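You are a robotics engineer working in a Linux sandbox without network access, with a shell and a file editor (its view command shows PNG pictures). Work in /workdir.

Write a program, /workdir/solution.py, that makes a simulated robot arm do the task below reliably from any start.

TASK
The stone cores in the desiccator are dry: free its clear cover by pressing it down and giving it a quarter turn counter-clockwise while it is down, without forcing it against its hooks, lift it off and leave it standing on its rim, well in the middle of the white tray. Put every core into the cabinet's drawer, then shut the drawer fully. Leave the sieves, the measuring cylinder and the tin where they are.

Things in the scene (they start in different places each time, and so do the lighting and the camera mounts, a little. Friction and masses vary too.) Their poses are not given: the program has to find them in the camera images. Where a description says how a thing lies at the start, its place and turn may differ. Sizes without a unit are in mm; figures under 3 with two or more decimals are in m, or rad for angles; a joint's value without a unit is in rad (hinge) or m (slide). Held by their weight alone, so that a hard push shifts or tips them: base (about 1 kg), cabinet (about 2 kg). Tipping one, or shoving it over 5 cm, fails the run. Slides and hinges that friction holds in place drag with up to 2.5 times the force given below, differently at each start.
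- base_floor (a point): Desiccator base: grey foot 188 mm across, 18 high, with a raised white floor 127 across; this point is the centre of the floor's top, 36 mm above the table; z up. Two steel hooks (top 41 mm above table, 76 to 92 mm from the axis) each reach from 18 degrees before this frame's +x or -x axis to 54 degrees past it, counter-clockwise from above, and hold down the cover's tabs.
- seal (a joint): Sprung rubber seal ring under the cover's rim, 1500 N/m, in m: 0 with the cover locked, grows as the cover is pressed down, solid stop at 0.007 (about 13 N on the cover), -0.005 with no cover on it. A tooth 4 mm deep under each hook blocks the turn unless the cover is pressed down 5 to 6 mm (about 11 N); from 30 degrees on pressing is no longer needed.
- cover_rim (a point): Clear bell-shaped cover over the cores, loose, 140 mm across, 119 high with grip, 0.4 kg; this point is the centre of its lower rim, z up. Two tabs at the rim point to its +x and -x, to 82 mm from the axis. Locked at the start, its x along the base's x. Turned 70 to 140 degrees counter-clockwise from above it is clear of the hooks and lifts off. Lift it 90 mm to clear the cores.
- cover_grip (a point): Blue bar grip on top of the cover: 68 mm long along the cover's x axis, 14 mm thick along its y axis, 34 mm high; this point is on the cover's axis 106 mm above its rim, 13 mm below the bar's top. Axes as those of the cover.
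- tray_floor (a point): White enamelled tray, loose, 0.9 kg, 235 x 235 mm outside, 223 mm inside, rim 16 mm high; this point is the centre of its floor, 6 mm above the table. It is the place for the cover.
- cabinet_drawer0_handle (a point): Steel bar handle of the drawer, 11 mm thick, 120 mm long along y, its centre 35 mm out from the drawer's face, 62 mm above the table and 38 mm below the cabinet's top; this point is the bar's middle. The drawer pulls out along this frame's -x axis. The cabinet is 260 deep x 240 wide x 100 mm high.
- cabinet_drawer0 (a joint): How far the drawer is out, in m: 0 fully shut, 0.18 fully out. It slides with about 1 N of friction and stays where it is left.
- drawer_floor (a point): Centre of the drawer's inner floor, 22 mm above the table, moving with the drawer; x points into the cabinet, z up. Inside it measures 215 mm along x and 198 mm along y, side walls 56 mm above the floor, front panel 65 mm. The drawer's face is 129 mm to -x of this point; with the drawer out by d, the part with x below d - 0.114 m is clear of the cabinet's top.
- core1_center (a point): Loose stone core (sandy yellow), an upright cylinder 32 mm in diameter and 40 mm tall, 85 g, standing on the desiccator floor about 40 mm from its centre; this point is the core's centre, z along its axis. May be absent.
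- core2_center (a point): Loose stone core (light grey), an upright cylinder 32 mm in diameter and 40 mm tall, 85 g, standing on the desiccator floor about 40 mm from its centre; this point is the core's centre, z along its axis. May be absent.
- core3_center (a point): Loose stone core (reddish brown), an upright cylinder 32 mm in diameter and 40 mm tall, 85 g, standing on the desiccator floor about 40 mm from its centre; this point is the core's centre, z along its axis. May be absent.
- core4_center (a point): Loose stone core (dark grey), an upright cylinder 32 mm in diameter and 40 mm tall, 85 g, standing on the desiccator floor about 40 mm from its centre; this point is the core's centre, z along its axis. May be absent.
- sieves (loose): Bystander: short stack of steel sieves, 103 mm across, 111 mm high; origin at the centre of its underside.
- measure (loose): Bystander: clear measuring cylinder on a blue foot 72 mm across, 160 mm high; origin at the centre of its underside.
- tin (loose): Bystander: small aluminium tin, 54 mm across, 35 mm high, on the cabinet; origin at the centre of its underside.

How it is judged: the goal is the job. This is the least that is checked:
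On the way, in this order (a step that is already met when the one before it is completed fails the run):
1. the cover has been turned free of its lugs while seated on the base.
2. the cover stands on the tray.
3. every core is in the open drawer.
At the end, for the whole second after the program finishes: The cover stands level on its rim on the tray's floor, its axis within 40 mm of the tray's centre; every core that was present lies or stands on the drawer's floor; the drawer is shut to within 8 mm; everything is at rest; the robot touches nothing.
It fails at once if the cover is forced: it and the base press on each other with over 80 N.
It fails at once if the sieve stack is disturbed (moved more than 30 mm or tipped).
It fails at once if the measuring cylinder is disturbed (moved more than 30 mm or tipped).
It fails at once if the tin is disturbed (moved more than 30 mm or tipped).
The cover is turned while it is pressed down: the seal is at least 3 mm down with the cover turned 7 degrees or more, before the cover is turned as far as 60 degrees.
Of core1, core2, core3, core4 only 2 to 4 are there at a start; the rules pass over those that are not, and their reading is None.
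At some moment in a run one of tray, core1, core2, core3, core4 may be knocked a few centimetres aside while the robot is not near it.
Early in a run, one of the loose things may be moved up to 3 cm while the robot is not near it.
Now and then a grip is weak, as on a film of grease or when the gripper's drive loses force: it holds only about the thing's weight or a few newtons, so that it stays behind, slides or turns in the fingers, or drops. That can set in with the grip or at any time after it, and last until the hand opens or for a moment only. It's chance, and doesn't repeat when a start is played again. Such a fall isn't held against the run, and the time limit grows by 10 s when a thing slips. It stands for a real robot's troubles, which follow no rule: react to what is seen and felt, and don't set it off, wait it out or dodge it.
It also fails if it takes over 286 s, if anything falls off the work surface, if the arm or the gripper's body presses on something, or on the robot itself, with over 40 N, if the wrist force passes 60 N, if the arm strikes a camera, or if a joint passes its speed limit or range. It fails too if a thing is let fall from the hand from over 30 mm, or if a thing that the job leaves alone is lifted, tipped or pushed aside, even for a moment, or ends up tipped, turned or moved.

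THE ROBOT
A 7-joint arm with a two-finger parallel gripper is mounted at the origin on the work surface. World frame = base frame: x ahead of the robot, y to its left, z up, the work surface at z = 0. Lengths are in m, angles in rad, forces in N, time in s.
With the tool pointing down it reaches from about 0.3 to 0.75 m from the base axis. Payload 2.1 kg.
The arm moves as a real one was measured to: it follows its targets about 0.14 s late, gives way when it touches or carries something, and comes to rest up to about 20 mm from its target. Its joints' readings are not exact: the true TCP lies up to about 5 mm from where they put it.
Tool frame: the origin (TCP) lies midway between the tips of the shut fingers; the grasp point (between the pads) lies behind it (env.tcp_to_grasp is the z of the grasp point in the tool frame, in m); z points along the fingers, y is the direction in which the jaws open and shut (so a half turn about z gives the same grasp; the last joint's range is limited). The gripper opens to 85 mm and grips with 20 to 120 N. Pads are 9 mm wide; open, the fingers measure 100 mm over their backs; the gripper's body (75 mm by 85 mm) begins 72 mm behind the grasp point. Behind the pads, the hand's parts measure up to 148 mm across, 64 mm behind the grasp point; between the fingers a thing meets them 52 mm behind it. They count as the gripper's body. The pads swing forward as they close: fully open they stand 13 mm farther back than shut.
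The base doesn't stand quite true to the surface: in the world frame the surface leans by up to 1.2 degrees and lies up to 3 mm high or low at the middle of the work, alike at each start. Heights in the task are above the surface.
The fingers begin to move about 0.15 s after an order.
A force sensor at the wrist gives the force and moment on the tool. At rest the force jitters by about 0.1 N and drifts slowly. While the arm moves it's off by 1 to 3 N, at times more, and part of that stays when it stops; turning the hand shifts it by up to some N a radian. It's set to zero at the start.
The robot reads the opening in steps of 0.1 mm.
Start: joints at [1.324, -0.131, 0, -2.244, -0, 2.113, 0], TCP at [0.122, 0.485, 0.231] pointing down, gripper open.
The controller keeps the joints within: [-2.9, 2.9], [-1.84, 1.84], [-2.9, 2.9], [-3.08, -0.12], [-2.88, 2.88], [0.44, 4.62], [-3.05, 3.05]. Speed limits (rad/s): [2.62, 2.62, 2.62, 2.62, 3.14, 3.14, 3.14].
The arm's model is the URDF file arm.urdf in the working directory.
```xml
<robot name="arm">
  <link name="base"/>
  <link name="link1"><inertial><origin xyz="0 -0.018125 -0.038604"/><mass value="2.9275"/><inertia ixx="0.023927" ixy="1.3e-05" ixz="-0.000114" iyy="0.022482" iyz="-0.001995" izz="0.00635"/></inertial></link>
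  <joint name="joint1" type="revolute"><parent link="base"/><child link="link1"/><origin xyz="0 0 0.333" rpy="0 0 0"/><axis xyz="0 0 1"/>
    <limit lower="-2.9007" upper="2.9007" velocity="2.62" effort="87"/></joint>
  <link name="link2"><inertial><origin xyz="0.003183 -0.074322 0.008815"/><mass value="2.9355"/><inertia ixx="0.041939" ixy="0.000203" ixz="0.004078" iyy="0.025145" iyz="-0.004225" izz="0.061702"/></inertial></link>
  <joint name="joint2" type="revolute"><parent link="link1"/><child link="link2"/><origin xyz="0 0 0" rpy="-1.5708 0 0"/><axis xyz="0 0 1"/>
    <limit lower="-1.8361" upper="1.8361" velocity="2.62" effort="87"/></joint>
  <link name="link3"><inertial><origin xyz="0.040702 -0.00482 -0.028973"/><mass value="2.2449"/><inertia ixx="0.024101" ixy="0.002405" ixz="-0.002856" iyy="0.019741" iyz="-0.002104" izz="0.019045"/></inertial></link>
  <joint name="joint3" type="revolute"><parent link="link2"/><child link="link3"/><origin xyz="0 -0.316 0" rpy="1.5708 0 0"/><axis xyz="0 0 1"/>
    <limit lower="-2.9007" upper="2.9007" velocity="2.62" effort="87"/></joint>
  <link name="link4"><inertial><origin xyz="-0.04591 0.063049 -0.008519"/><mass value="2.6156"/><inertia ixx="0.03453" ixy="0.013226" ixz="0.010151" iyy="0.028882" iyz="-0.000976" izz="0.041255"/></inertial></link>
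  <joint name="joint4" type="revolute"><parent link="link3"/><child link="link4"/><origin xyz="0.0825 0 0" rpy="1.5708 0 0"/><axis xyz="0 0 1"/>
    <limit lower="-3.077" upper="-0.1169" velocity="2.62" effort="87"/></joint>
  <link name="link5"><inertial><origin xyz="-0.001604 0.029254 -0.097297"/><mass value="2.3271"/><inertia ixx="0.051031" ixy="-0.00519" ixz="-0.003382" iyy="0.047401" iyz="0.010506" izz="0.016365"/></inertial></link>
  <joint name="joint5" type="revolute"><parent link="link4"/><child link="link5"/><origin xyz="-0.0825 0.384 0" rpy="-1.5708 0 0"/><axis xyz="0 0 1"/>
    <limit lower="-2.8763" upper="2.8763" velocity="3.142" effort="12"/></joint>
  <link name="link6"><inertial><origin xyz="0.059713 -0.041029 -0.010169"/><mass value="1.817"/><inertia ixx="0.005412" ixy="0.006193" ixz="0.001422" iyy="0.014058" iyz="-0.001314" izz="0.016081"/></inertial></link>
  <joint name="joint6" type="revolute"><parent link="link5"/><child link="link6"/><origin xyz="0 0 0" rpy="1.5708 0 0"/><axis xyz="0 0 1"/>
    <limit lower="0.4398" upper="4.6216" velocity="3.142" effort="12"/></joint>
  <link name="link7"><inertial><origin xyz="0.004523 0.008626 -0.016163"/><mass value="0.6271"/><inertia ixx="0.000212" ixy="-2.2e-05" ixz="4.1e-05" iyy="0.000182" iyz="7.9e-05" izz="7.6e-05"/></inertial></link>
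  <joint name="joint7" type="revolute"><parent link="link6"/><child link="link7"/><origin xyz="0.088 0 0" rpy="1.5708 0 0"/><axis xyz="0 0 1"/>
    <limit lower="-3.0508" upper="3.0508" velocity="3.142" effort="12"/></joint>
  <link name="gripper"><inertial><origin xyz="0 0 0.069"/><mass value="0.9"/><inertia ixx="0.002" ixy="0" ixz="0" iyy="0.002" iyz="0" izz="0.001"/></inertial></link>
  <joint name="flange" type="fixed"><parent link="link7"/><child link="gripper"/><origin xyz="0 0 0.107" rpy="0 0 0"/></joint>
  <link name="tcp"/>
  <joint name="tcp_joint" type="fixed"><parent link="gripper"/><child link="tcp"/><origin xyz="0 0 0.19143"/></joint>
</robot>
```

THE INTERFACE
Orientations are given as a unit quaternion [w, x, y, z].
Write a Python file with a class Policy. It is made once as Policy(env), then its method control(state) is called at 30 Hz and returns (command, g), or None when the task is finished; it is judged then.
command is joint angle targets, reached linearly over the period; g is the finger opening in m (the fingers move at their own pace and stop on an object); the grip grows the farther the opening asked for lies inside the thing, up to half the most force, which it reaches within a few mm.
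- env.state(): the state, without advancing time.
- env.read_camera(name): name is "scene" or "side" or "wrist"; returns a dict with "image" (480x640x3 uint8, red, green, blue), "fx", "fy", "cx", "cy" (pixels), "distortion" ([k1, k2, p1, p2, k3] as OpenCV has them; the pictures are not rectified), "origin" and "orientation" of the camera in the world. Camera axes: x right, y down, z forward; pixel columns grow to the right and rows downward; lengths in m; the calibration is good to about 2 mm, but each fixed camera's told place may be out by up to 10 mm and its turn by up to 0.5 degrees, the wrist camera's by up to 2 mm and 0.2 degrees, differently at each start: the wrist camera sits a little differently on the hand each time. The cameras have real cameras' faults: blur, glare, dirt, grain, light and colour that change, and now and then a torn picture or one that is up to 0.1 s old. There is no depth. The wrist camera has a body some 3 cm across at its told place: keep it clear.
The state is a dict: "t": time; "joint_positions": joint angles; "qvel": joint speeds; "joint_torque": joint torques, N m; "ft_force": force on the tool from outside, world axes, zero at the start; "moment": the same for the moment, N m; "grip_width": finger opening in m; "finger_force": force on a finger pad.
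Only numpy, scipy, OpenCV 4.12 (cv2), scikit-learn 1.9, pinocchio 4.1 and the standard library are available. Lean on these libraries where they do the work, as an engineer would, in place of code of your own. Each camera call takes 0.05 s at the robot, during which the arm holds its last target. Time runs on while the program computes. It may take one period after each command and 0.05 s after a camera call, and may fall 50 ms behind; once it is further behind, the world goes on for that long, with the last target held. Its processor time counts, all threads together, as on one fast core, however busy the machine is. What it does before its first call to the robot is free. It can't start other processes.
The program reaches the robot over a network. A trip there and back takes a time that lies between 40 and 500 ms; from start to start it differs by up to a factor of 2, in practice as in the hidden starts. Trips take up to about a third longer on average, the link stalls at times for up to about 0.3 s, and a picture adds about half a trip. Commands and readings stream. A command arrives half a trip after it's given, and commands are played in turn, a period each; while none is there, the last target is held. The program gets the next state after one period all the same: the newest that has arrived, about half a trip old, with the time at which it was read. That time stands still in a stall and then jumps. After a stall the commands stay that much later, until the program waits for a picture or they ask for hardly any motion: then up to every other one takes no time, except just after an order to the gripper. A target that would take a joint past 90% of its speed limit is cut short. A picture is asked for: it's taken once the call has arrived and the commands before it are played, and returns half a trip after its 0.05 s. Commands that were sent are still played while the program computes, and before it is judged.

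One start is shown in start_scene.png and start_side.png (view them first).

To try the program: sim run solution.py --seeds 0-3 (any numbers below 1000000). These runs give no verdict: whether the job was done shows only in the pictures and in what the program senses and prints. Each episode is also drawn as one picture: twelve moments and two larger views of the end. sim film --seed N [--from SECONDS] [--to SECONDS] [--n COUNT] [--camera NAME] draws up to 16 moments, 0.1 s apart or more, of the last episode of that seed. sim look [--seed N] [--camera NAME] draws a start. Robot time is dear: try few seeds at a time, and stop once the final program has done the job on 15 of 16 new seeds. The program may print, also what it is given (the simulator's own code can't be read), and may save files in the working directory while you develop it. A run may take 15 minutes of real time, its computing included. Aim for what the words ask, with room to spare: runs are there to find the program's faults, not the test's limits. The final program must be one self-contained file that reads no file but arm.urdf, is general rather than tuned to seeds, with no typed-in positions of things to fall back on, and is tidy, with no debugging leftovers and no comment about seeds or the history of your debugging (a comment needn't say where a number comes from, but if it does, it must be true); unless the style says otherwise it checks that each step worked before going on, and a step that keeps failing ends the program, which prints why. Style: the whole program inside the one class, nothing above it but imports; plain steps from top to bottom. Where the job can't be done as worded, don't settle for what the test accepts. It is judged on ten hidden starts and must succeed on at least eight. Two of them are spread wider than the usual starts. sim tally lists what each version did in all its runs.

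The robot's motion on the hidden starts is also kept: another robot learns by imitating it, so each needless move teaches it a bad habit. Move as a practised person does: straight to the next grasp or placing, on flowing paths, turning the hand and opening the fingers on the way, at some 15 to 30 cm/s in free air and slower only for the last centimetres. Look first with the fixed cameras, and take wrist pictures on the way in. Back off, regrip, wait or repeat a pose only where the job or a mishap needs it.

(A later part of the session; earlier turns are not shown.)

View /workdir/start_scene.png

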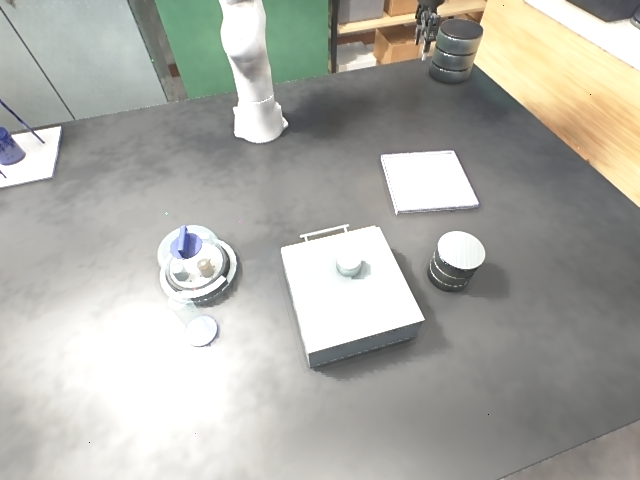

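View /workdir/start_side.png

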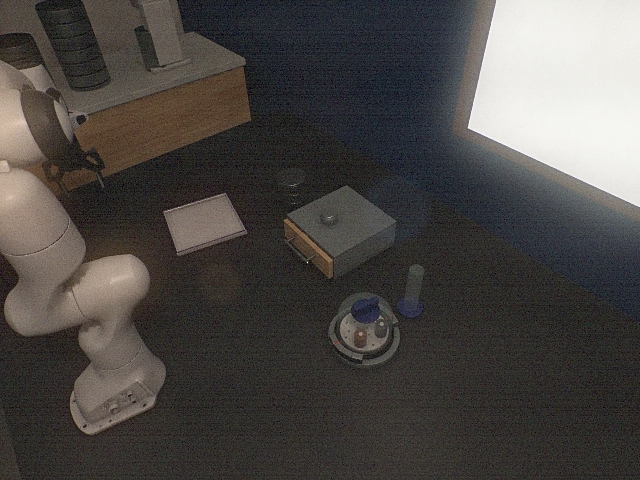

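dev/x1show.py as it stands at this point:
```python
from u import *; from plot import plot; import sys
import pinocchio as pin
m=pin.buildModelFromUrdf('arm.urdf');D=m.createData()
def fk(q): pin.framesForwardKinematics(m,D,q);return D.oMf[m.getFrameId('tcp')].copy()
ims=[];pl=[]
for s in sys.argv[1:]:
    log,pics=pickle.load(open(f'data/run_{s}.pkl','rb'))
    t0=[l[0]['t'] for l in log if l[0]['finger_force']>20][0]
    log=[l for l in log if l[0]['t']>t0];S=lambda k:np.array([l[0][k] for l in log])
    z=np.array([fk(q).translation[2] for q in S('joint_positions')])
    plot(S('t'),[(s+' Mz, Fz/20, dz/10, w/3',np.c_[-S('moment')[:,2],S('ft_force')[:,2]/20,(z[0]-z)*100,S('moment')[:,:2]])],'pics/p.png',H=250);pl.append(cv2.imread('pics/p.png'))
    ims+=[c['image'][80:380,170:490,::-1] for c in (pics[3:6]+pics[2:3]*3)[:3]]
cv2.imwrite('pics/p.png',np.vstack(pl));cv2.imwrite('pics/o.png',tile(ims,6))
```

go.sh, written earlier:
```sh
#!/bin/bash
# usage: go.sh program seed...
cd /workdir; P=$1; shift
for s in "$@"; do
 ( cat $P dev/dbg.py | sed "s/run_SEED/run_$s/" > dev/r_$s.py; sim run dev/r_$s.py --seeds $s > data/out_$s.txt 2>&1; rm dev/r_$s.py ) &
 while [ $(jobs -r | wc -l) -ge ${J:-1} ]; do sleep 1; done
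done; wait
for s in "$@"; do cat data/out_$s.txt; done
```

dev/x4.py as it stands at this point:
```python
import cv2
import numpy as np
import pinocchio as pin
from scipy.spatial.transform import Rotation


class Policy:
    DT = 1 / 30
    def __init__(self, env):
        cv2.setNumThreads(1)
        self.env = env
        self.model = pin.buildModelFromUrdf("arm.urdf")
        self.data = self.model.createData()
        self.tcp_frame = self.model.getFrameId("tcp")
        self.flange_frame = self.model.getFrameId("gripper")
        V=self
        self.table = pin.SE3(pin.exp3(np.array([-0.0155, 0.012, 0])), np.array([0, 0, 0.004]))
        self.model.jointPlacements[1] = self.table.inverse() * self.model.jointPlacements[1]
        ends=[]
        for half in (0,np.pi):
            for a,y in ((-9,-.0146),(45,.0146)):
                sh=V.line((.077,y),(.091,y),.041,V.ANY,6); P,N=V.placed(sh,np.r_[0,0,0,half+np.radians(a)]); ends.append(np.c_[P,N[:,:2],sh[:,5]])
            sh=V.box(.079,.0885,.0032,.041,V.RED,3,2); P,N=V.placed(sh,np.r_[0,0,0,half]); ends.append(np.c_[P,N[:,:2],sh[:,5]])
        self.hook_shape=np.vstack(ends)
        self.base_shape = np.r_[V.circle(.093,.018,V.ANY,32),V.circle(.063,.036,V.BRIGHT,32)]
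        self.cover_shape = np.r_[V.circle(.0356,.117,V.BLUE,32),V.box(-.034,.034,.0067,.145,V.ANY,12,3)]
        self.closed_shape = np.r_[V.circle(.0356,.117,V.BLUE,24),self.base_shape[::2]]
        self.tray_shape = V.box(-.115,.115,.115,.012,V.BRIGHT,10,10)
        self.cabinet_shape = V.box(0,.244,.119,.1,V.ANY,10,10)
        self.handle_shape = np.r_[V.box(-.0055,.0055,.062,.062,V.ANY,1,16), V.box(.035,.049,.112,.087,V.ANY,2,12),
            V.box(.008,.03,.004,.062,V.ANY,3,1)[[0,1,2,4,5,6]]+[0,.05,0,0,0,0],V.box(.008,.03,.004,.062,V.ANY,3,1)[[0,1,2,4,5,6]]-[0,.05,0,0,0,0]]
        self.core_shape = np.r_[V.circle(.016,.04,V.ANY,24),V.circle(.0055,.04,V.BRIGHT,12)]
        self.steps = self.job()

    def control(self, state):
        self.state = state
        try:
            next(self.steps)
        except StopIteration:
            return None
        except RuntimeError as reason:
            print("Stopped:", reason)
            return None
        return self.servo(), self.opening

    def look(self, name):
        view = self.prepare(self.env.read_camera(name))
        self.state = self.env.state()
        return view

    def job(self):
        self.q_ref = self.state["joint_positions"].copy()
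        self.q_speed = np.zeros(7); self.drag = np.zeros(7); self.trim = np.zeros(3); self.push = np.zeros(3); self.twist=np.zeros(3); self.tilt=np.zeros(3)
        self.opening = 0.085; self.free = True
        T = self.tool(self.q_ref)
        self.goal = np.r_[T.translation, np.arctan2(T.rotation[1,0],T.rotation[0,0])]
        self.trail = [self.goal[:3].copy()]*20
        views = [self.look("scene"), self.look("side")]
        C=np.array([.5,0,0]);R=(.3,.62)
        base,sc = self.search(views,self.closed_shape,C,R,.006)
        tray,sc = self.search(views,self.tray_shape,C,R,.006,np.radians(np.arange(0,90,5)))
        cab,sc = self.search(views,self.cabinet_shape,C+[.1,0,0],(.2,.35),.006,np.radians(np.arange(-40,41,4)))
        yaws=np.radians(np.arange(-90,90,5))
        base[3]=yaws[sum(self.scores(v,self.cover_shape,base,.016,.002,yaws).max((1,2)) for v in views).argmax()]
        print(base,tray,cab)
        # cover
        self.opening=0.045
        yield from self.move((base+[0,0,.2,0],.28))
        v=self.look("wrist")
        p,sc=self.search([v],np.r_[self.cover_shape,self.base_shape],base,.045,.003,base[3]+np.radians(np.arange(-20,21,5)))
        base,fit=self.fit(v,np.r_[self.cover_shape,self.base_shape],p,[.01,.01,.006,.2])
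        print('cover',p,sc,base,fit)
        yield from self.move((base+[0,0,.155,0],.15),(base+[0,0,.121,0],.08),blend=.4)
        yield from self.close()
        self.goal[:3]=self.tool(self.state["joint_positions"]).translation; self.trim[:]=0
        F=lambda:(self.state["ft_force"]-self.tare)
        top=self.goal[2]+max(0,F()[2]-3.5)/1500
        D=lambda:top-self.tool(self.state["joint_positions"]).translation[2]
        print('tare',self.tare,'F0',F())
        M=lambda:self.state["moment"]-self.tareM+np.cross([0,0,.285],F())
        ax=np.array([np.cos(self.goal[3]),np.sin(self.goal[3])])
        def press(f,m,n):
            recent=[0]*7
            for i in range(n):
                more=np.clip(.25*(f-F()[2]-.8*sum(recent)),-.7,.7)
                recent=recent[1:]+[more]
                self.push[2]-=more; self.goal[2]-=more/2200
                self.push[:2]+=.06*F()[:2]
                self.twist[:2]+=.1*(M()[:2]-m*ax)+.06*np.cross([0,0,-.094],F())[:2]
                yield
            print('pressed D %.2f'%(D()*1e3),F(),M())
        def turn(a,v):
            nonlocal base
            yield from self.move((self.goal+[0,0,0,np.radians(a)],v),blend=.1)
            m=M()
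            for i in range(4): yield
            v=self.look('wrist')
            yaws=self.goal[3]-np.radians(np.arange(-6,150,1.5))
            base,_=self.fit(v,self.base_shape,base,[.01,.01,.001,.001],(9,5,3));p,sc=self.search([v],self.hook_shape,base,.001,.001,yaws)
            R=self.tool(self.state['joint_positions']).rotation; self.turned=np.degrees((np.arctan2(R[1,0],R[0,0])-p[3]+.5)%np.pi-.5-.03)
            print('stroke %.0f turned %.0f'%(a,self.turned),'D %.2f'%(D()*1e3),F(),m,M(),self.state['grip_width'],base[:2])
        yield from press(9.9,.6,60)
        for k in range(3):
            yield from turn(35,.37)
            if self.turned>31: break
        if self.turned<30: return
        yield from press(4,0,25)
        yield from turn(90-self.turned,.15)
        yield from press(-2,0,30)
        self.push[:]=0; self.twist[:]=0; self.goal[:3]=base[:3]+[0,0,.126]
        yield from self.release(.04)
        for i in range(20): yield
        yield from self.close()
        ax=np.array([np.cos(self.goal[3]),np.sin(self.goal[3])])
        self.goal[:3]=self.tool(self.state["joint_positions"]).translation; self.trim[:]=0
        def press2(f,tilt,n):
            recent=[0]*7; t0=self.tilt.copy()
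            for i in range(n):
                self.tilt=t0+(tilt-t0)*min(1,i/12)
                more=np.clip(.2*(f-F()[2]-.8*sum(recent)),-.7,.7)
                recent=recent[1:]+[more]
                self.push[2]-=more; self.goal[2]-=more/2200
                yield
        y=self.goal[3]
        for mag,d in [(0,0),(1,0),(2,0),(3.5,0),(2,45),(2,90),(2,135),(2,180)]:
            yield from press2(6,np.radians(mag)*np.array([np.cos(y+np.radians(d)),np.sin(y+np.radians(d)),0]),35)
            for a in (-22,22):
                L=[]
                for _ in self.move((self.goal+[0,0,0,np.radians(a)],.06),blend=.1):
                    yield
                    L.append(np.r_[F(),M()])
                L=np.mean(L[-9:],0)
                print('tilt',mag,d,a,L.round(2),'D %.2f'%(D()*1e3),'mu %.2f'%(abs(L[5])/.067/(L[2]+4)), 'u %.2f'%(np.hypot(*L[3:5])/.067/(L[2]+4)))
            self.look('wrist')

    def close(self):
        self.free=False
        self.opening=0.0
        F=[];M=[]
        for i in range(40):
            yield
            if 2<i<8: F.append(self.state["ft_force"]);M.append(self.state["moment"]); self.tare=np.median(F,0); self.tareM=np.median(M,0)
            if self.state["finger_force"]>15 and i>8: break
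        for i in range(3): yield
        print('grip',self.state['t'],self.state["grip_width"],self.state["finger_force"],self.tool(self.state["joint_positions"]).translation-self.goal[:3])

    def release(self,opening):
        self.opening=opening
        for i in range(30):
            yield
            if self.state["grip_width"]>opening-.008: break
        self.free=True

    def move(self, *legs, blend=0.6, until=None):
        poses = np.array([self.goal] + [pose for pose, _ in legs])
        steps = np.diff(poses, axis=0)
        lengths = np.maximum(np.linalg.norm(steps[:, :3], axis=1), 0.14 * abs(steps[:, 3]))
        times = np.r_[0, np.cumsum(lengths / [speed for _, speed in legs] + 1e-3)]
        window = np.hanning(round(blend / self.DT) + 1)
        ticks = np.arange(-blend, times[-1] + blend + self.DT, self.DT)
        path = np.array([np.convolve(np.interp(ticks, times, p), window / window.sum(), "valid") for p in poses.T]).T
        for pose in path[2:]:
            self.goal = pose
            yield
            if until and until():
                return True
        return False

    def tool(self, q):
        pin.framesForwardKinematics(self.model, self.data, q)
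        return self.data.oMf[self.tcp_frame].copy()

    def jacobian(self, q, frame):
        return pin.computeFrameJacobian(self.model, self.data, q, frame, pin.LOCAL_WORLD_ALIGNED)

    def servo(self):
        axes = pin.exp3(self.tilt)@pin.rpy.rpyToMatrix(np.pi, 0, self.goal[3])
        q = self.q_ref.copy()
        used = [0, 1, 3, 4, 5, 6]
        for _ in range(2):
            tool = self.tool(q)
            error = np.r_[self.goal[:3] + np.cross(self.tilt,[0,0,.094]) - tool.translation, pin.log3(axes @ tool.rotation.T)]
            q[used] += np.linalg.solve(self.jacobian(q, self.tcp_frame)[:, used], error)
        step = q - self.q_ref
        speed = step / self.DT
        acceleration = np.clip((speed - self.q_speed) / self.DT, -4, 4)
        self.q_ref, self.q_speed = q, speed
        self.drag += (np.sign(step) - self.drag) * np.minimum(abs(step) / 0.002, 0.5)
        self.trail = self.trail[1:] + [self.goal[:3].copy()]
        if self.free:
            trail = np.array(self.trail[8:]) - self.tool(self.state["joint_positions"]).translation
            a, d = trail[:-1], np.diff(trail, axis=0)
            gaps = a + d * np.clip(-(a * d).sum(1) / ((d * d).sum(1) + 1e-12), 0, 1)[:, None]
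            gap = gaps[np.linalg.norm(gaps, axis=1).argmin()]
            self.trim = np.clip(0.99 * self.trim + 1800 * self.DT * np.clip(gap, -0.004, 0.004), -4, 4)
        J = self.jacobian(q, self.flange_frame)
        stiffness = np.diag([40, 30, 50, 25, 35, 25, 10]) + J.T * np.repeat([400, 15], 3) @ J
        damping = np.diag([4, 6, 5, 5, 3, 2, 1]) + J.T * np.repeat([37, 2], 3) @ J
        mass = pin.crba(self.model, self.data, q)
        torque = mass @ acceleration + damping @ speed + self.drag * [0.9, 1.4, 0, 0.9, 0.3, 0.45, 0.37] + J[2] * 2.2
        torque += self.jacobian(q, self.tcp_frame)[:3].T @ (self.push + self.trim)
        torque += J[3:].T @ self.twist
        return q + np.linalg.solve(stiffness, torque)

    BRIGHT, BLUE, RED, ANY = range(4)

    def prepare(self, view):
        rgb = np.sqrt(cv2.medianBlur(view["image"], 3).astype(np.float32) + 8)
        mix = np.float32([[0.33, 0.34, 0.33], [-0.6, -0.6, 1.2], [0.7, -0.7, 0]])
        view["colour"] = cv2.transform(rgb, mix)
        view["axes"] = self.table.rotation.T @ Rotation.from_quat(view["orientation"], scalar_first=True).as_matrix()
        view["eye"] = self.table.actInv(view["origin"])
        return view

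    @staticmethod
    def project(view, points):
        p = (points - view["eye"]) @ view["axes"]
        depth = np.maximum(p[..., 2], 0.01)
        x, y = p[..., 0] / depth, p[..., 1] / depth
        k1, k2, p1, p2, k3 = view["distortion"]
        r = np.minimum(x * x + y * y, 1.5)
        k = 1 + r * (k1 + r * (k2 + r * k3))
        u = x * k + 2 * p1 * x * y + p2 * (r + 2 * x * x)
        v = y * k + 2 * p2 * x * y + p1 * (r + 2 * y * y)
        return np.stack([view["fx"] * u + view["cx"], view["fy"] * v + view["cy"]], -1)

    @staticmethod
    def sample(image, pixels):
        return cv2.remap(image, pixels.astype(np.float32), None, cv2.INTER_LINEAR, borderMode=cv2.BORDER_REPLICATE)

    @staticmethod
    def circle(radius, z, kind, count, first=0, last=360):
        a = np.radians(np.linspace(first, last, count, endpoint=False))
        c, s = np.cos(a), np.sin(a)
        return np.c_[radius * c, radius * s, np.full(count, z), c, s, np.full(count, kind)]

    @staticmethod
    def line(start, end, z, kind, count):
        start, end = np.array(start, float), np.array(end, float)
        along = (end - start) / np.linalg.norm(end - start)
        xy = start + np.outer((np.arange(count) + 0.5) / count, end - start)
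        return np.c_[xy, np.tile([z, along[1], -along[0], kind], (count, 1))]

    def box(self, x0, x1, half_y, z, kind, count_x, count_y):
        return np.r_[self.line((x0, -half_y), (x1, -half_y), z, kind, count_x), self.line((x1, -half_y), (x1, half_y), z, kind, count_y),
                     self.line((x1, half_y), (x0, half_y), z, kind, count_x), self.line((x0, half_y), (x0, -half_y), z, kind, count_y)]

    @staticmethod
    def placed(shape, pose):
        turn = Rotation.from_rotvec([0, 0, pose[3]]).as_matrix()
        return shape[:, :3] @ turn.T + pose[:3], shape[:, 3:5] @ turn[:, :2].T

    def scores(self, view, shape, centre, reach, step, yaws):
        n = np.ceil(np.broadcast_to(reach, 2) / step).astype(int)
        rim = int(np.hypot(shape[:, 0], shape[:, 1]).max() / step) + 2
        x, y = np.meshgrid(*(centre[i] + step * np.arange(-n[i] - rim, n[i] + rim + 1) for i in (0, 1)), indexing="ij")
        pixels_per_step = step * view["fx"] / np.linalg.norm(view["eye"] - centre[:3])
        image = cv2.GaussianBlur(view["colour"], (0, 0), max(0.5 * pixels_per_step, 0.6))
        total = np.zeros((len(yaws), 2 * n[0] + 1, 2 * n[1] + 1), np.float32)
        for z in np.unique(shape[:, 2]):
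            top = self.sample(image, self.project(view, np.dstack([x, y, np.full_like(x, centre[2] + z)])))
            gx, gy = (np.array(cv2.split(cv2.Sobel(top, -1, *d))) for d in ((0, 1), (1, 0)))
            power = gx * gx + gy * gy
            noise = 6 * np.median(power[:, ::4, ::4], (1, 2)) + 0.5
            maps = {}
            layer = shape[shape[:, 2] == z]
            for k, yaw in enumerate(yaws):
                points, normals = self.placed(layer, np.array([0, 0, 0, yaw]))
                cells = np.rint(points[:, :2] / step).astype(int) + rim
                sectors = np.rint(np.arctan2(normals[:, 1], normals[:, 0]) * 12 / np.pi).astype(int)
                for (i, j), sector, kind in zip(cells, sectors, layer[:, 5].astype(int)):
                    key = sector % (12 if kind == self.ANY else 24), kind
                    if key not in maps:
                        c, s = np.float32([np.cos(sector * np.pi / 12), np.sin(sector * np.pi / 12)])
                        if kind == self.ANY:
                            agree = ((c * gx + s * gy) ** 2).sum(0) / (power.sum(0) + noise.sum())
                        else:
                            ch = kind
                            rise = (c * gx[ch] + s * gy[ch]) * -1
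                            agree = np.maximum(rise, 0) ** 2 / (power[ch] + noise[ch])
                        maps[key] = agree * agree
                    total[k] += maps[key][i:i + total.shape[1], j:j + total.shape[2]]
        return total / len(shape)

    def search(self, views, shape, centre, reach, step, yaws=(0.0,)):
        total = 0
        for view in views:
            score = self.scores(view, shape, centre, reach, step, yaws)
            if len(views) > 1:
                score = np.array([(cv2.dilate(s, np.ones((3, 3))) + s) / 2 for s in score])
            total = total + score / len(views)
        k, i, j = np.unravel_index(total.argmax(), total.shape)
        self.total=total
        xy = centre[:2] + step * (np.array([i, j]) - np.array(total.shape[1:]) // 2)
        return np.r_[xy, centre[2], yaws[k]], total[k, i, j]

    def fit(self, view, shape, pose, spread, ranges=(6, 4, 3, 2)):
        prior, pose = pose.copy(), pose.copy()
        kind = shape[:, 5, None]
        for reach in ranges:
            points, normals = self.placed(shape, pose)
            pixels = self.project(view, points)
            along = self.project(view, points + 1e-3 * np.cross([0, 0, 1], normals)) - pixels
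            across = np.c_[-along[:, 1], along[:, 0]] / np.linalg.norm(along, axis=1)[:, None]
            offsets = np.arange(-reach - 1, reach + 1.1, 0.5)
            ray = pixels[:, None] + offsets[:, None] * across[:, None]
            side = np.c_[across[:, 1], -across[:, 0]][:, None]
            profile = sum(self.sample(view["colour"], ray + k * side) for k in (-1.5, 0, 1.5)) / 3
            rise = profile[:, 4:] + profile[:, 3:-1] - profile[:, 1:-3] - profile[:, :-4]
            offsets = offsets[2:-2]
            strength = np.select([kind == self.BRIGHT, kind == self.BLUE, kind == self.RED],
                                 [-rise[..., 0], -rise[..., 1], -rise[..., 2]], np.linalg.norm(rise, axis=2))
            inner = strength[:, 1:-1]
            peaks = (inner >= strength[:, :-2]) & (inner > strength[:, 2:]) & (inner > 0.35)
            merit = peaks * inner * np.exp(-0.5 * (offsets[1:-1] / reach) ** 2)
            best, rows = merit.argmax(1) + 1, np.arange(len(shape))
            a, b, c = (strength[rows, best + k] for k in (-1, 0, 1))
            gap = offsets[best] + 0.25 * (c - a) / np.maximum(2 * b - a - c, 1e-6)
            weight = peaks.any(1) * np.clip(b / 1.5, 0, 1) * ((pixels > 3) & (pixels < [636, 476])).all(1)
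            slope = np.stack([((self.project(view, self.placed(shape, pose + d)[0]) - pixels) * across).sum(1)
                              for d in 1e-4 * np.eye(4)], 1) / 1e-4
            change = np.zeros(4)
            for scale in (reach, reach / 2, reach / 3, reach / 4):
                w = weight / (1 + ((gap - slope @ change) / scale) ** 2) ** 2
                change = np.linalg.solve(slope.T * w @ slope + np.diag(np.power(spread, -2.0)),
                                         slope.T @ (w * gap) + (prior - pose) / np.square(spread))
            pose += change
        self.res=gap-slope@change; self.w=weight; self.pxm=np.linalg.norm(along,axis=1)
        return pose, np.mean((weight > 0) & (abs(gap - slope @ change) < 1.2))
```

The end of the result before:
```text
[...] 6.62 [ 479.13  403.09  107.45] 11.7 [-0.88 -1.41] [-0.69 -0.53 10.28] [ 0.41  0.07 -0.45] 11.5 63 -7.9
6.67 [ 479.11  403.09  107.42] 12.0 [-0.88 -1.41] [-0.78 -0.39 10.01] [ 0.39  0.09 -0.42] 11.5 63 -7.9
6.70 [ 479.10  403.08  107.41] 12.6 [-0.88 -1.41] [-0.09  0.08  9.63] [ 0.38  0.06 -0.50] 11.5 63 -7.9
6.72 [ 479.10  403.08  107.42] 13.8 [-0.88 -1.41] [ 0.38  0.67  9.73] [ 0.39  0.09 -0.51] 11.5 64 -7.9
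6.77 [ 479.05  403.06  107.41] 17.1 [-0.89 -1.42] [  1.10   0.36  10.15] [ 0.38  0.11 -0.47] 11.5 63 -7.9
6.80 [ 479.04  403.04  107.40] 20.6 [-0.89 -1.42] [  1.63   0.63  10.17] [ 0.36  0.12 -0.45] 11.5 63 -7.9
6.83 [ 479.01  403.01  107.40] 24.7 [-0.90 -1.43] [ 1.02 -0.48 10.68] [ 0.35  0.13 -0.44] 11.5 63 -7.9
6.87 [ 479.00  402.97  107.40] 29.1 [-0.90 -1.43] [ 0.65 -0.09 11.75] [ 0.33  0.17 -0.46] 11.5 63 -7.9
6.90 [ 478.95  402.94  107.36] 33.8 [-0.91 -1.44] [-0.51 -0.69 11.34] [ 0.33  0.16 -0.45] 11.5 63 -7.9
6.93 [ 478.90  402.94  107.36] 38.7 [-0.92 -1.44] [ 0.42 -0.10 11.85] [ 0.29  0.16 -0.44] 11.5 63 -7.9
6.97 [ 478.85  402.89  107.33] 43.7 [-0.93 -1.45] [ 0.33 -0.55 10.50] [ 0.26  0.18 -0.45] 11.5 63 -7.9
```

```bash
cd /workdir; python - <<'E'
s=open('dev/x4.py').read()
a=s.index("        yield from press(9.9,.6,60)");b=s.index("    def close(self)")
s=s[:a]+'''        recent=[0]*7
        for i in range(40):
            more=np.clip(.25*(10.6-F()[2]-.8*sum(recent)),-.7,.7)
            recent=recent[1:]+[more]
            self.push[2]-=more; self.goal[2]-=more/2200
            self.push[:2]+=.06*F()[:2]
            yield
        self.push[2]+=1.2
        print('pressed D %.2f'%(D()*1e3),F(),M())
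        for k in range(3):
            n=50
            for i in range(n):
                e=min(1,(i+1)/5,(n-1-i)/5); a=SIGN*2*np.pi*i/20
                self.tilt=np.radians(2.3)*e*np.array([np.cos(a),np.sin(a),0])
                self.goal=self.goal+[0,0,0,.45/30*e]
                yield
            yield from turn(0.1,.1)
            if self.turned>45: break

'''+s[b:]
open('dev/x5.py','w').write(s.replace('SIGN','1'))
open('dev/x6.py','w').write(s.replace('SIGN','-1'))
E
J=4 dev/go.sh dev/x5.py 0 3 | grep  -e ran -e pressed -e stroke -e Err ;J=4 dev/go.sh dev/x6.py 1 4 | grep  -e ran -e pressed -e stroke -e Err ; python dev/x1show.py 0 3 1 4
```

View /workdir/pics/p.png

```text
seed 0: ran (10.74 s, 0.23 s of it while the program computed)
    pressed D 4.84 [-0.1213  0.1343 10.3686] [-0.0469  0.0892 -0.0039]
    stroke 0 turned 19 D 4.21 [1.2926 1.8808 9.3236] [ 0.0369  0.2358 -0.2525] [-0.6866  0.402  -0.2223] 0.011524 [0.4694 0.4066]
    stroke 0 turned 58 D 4.52 [-0.108   2.6958 10.0619] [-0.2548  0.1394 -0.1703] [-1.1261  0.2257 -0.1478] 0.011524 [0.4692 0.406 ]
seed 3: ran (12.79 s, 0.11 s of it while the program computed)
    pressed D 4.66 [-0.3707 -0.3003 10.2658] [-0.1707 -0.224   0.025 ]
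    stroke 0 turned 24 D 4.28 [0.7336 0.4333 9.2932] [-0.1603 -0.3491 -0.2012] [ 0.1133 -0.036  -0.2495] 0.01139 [ 0.4603 -0.3783]
    stroke 0 turned 55 D 4.42 [0.2949 1.1861 9.597 ] [-0.2673 -0.4237 -0.3058] [-0.0283  0.0693 -0.3709] 0.01139 [ 0.4598 -0.3784]
seed 1: ran (14.53 s, 0.07 s of it while the program computed)
    pressed D 4.75 [ 0.0909 -0.2322 10.2698] [-0.1302 -0.1423 -0.0112]
    stroke 0 turned 20 D 5.06 [ 0.6119  0.3138 10.6536] [ 0.9506  0.7452 -0.2385] [ 0.0579  0.3245 -0.2075] 0.01139 [ 0.5451 -0.2712]
    stroke 0 turned 37 D 4.77 [2.5568 1.5871 9.7886] [ 0.1108  0.9726 -0.1842] [-0.1607  0.5691 -0.171 ] 0.01139 [ 0.5459 -0.2692]
    stroke 0 turned 61 D 4.74 [ 2.3214  3.1983 10.2581] [-0.001   1.0316 -0.1487] [-0.6426  0.58   -0.1819] 0.01139 [ 0.5457 -0.267 ]
seed 4: ran (12.73 s, 0.1 s of it while the program computed)
    pressed D 6.56 [-0.1296  0.7888 11.9595] [-0.1267  0.0092 -0.0821]
    stroke 0 turned 12 D 4.12 [-1.7762  0.058   8.2549] [-0.2599  0.3948 -0.26  ] [-0.1886 -0.0677 -0.2048] 0.011524 [0.4628 0.4649]
    stroke 0 turned 33 D 4.03 [-1.1522 -0.0781  8.3603] [ 0.6572  0.4843 -0.157 ] [ 0.1341 -0.3333 -0.1396] 0.011524 [0.4624 0.4647]
    stroke 0 turned 60 D 4.08 [-1.1692 -0.7007  8.6237] [ 0.8931  0.5912 -0.1633] [ 0.3396 -0.2064 -0.1446] 0.011524 [0.4627 0.4649]
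```

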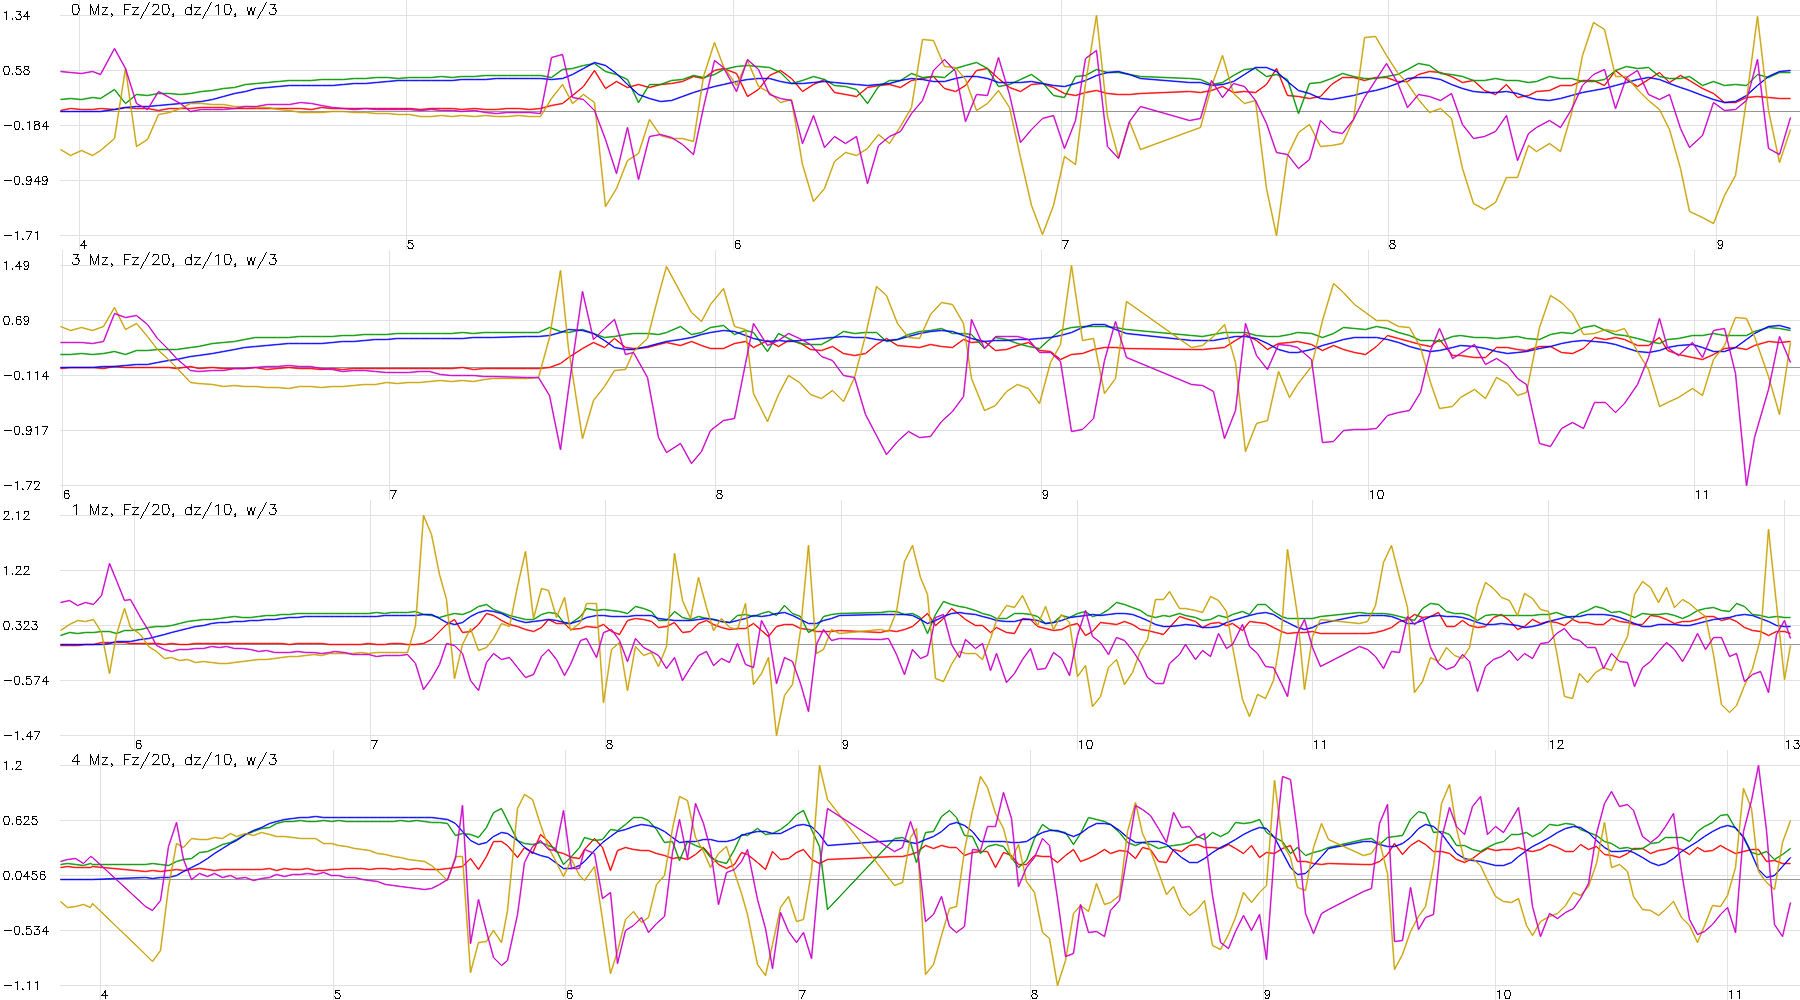

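```bash
cd /workdir; python - <<'E'
s=open('dev/x4.py').read()
a=s.index("        yield from press(9.9,.6,60)");b=s.index("    def close(self)")
s=s[:a]+'''        for i in range(15):
            self.push[2]-=FF/15; self.goal[2]-=.0062/15
            yield
        for i in range(3): yield
        for k in range(2):
            n=70;L=[]
            for i in range(n):
                e=np.sin(np.pi/2*min(1,(i+1)/10,(n-1-i)/10))**2; a=2*np.pi*i/20
                self.tilt=np.radians(AA)*e*np.array([np.cos(a),np.sin(a),0])
                self.goal=self.goal+[0,0,0,.42/30*e]
                self.push[2]-=.03*(FF-F()[2])*(i>5)
                yield
                L.append((F()[2],D()*1e3))
            print('F,D',np.percentile(L,[0,10,50,100],axis=0).T.round(1).tolist(),self.push)
            yield from turn(0.1,.1)
            if self.turned>33: break
        for i in range(10):
            self.push[2]+=(FF-4)/10; self.goal[2]+=.0052/10
            yield
        yield from turn(92-self.turned,.22)

'''+s[b:]
open('dev/x5.py','w').write(s.replace('FF','12').replace('AA','2.3'))
open('dev/x6.py','w').write(s.replace('FF','13.5').replace('AA','2.8'))
E
J=4 dev/go.sh dev/x5.py 0 3 4 1| grep  -e ran -e F,D -e stroke -e Err ;J=4 dev/go.sh dev/x6.py 0 3 4 1 | grep  -e ran -e F,D -e stroke -e Err -e peaks; python dev/x1show.py 0 3 1 4
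```

View /workdir/pics/p.png

```text
seed 0: ran (9.78 s, 0.11 s of it while the program computed)
    F,D [[7.2, 9.7, 11.9, 18.3], [3.0, 3.9, 5.3, 6.9]] [  0.      0.    -11.193]
    stroke 0 turned 40 D 5.65 [-0.183   2.1906 11.7544] [-0.6793  0.0182 -0.3697] [-0.9206  0.0899 -0.3492] 0.011524 [0.47   0.4059]
    stroke 52 turned 92 D -0.10 [-1.6002  4.2745  3.4813] [-1.4205 -0.4461 -0.2359] [-1.2266 -0.3216 -0.2297] 0.011524 [0.4702 0.4057]
seed 3: ran (11.96 s, 0.07 s of it while the program computed)
    F,D [[8.5, 10.2, 12.6, 15.0], [3.4, 4.8, 5.6, 7.1]] [  0.       0.     -11.6108]
    stroke 0 turned 34 D 5.97 [ 0.7885  0.2756 12.232 ] [ 0.2201 -0.1068 -0.1728] [ 0.2468  0.0967 -0.2334] 0.01139 [ 0.463  -0.3783]
    stroke 58 turned 94 D 0.28 [0.609  1.3811 4.3162] [ 0.1294 -0.1673 -0.2803] [-0.0462 -0.0514 -0.2587] 0.01139 [ 0.4641 -0.3787]
seed 4: ran (9.88 s, 0.1 s of it while the program computed)
    F,D [[4.9, 9.1, 11.3, 18.9], [3.1, 4.0, 5.8, 7.3]] [  0.       0.     -11.6484]
    stroke 0 turned 35 D 6.26 [-1.1758 -1.5591 11.6431] [-0.7063 -0.3383 -0.3715] [ 0.0126 -0.2619 -0.2911] 0.011524 [0.466  0.4629]
    stroke 57 turned 94 D 0.46 [-0.7929 -2.1971  2.763 ] [ 0.1899  0.0976 -0.247 ] [ 0.4414 -0.0974 -0.1881] 0.011524 [0.4671 0.4621]
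seed 1: ran (11.72 s, 0.1 s of it while the program computed)
    F,D [[8.1, 9.7, 12.3, 17.1], [3.5, 4.1, 5.5, 6.6]] [  0.       0.     -11.7174]
    stroke 0 turned 37 D 6.08 [ 2.5871  0.6893 11.9909] [ 0.0803  0.6965 -0.2208] [ 0.1343  0.7524 -0.2481] 0.01139 [ 0.5503 -0.2665]
    stroke 55 turned 93 D 0.66 [3.5625 3.2722 4.1306] [-0.3751  1.1565 -0.3278] [-0.4674  1.0441 -0.309 ] 0.01139 [ 0.5504 -0.2655]
seed 0: ran (9.77 s, 0.1 s of it while the program computed)
  peaks (forces smoothed over 0.04 s; joint_speed as a share of its limit): {'wrist_N': 21.92, 'joint_speed': 0.62}
    F,D [[8.4, 10.2, 12.5, 23.1], [2.3, 3.6, 5.4, 7.1]] [  0.       0.     -12.7595]
    stroke 0 turned 40 D 6.47 [ 0.1803  1.7061 12.766 ] [-0.3563 -0.067  -0.2605] [-0.6378  0.0627 -0.2461] 0.011524 [0.47   0.4058]
    stroke 52 turned 94 D -0.26 [-1.7632  5.3857  3.1834] [-1.3025 -0.3871 -0.2047] [-1.0597 -0.0596 -0.1829] 0.011524 [0.4704 0.4055]
seed 3: ran (11.99 s, 0.11 s of it while the program computed)
  peaks (forces smoothed over 0.04 s; joint_speed as a share of its limit): {'wrist_N': 18.69, 'joint_speed': 0.6}
    F,D [[7.8, 10.3, 13.5, 19.1], [4.3, 5.0, 6.0, 7.3]] [  0.       0.     -13.1301]
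    stroke 0 turned 37 D 6.41 [ 1.8782 -0.5519 12.4648] [-0.1885 -0.1099 -0.17  ] [ 0.2163  0.1602 -0.2101] 0.01139 [ 0.463  -0.3787]
    stroke 55 turned 94 D 0.20 [0.8128 0.6697 4.0767] [-0.4382  0.0408 -0.2447] [-0.0344 -0.0325 -0.2517] 0.01139 [ 0.464  -0.3792]
seed 4: ran (9.92 s, 0.1 s of it while the program computed)
  peaks (forces smoothed over 0.04 s; joint_speed as a share of its limit): {'wrist_N': 21.73, 'joint_speed': 0.62}
    F,D [[2.4, 8.7, 12.4, 24.5], [3.3, 4.2, 6.0, 7.7]] [  0.       0.     -13.0505]
    stroke 0 turned 34 D 6.92 [-0.9859 -1.8617 12.3252] [-0.7049 -0.4412 -0.3259] [ 0.1656 -0.3905 -0.2152] 0.011524 [0.4657 0.4624]
    stroke 58 turned 94 D 0.34 [-0.5741 -2.0692  2.5711] [ 0.4303 -0.1124 -0.1992] [ 0.7028  0.0269 -0.1742] 0.011524 [0.4669 0.4615]
seed 1: ran (11.68 s, 0.1 s of it while the program computed)
  peaks (forces smoothed over 0.04 s; joint_speed as a share of its limit): {'wrist_N': 20.21, 'joint_speed': 0.61}
    F,D [[5.4, 10.3, 13.3, 21.6], [2.5, 4.1, 5.6, 6.9]] [  0.       0.     -13.1532]
    stroke 0 turned 38 D 6.27 [ 3.4162  0.1391 12.3059] [ 0.0488  0.528  -0.1914] [ 0.0868  0.7217 -0.22  ] 0.01139 [ 0.55   -0.2674]
    stroke 54 turned 94 D 0.56 [3.2636 2.8119 4.0754] [-0.376   1.1733 -0.3329] [-0.4068  0.9655 -0.2715] 0.01139 [ 0.5502 -0.2666]
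```

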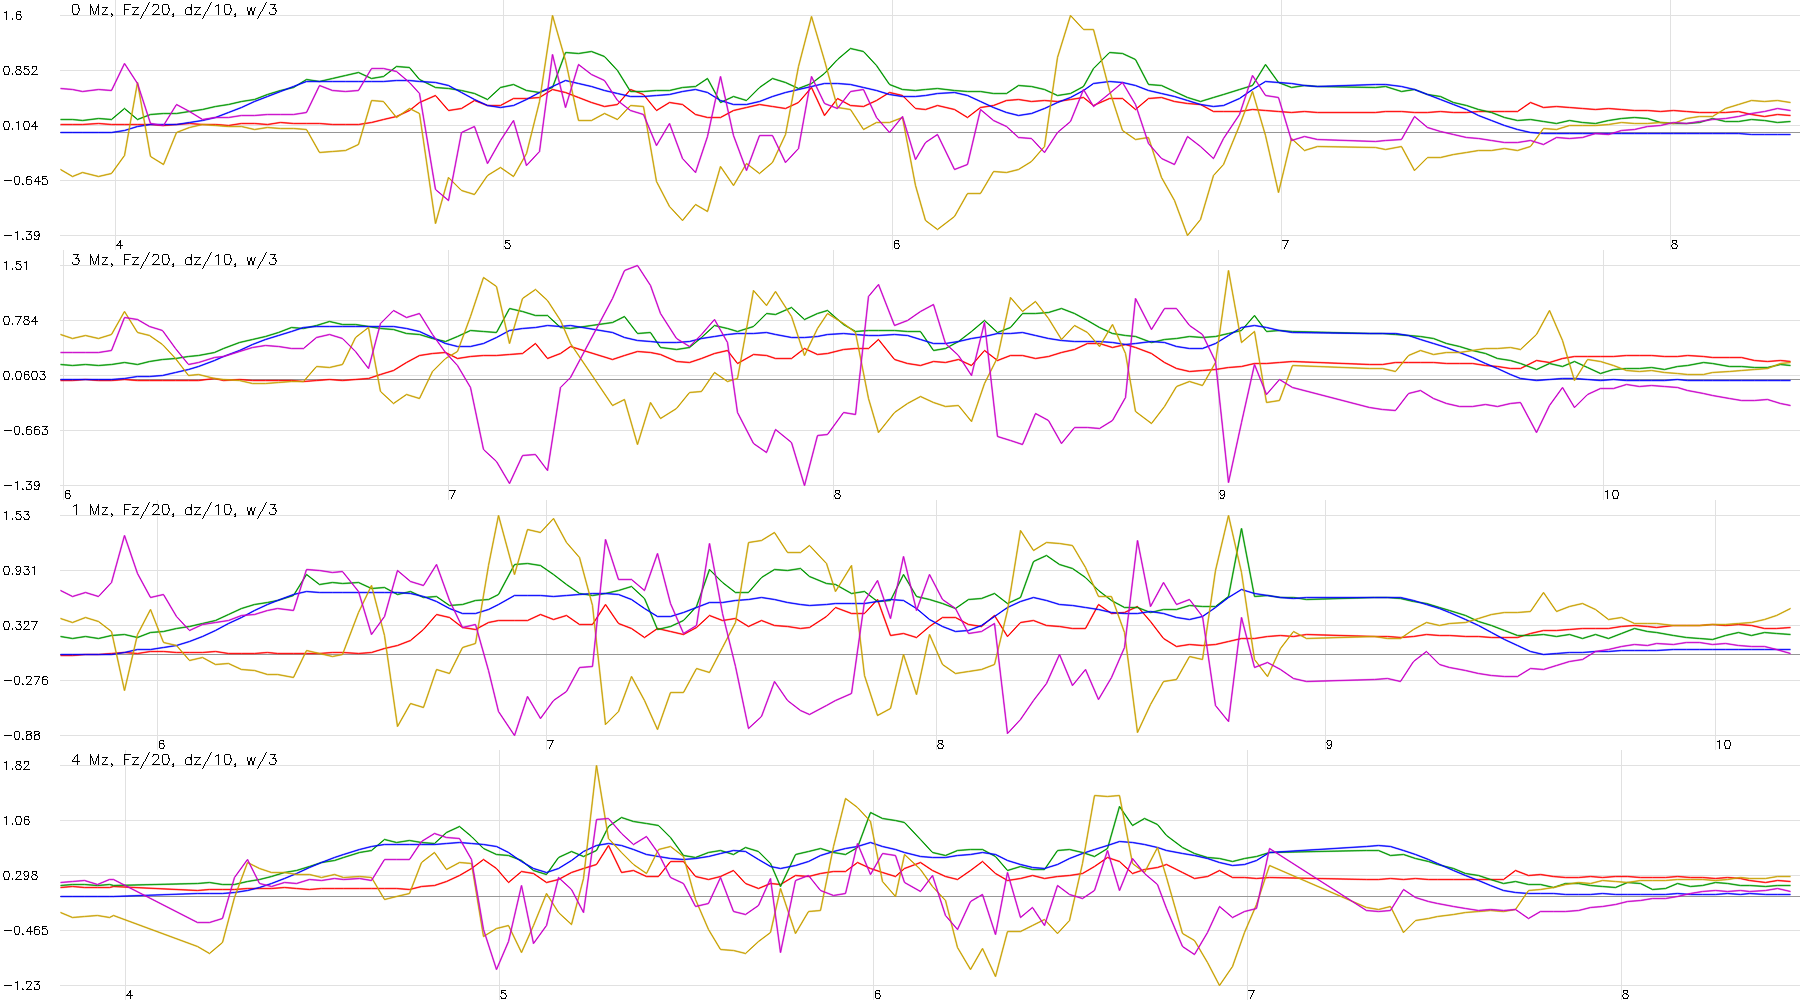

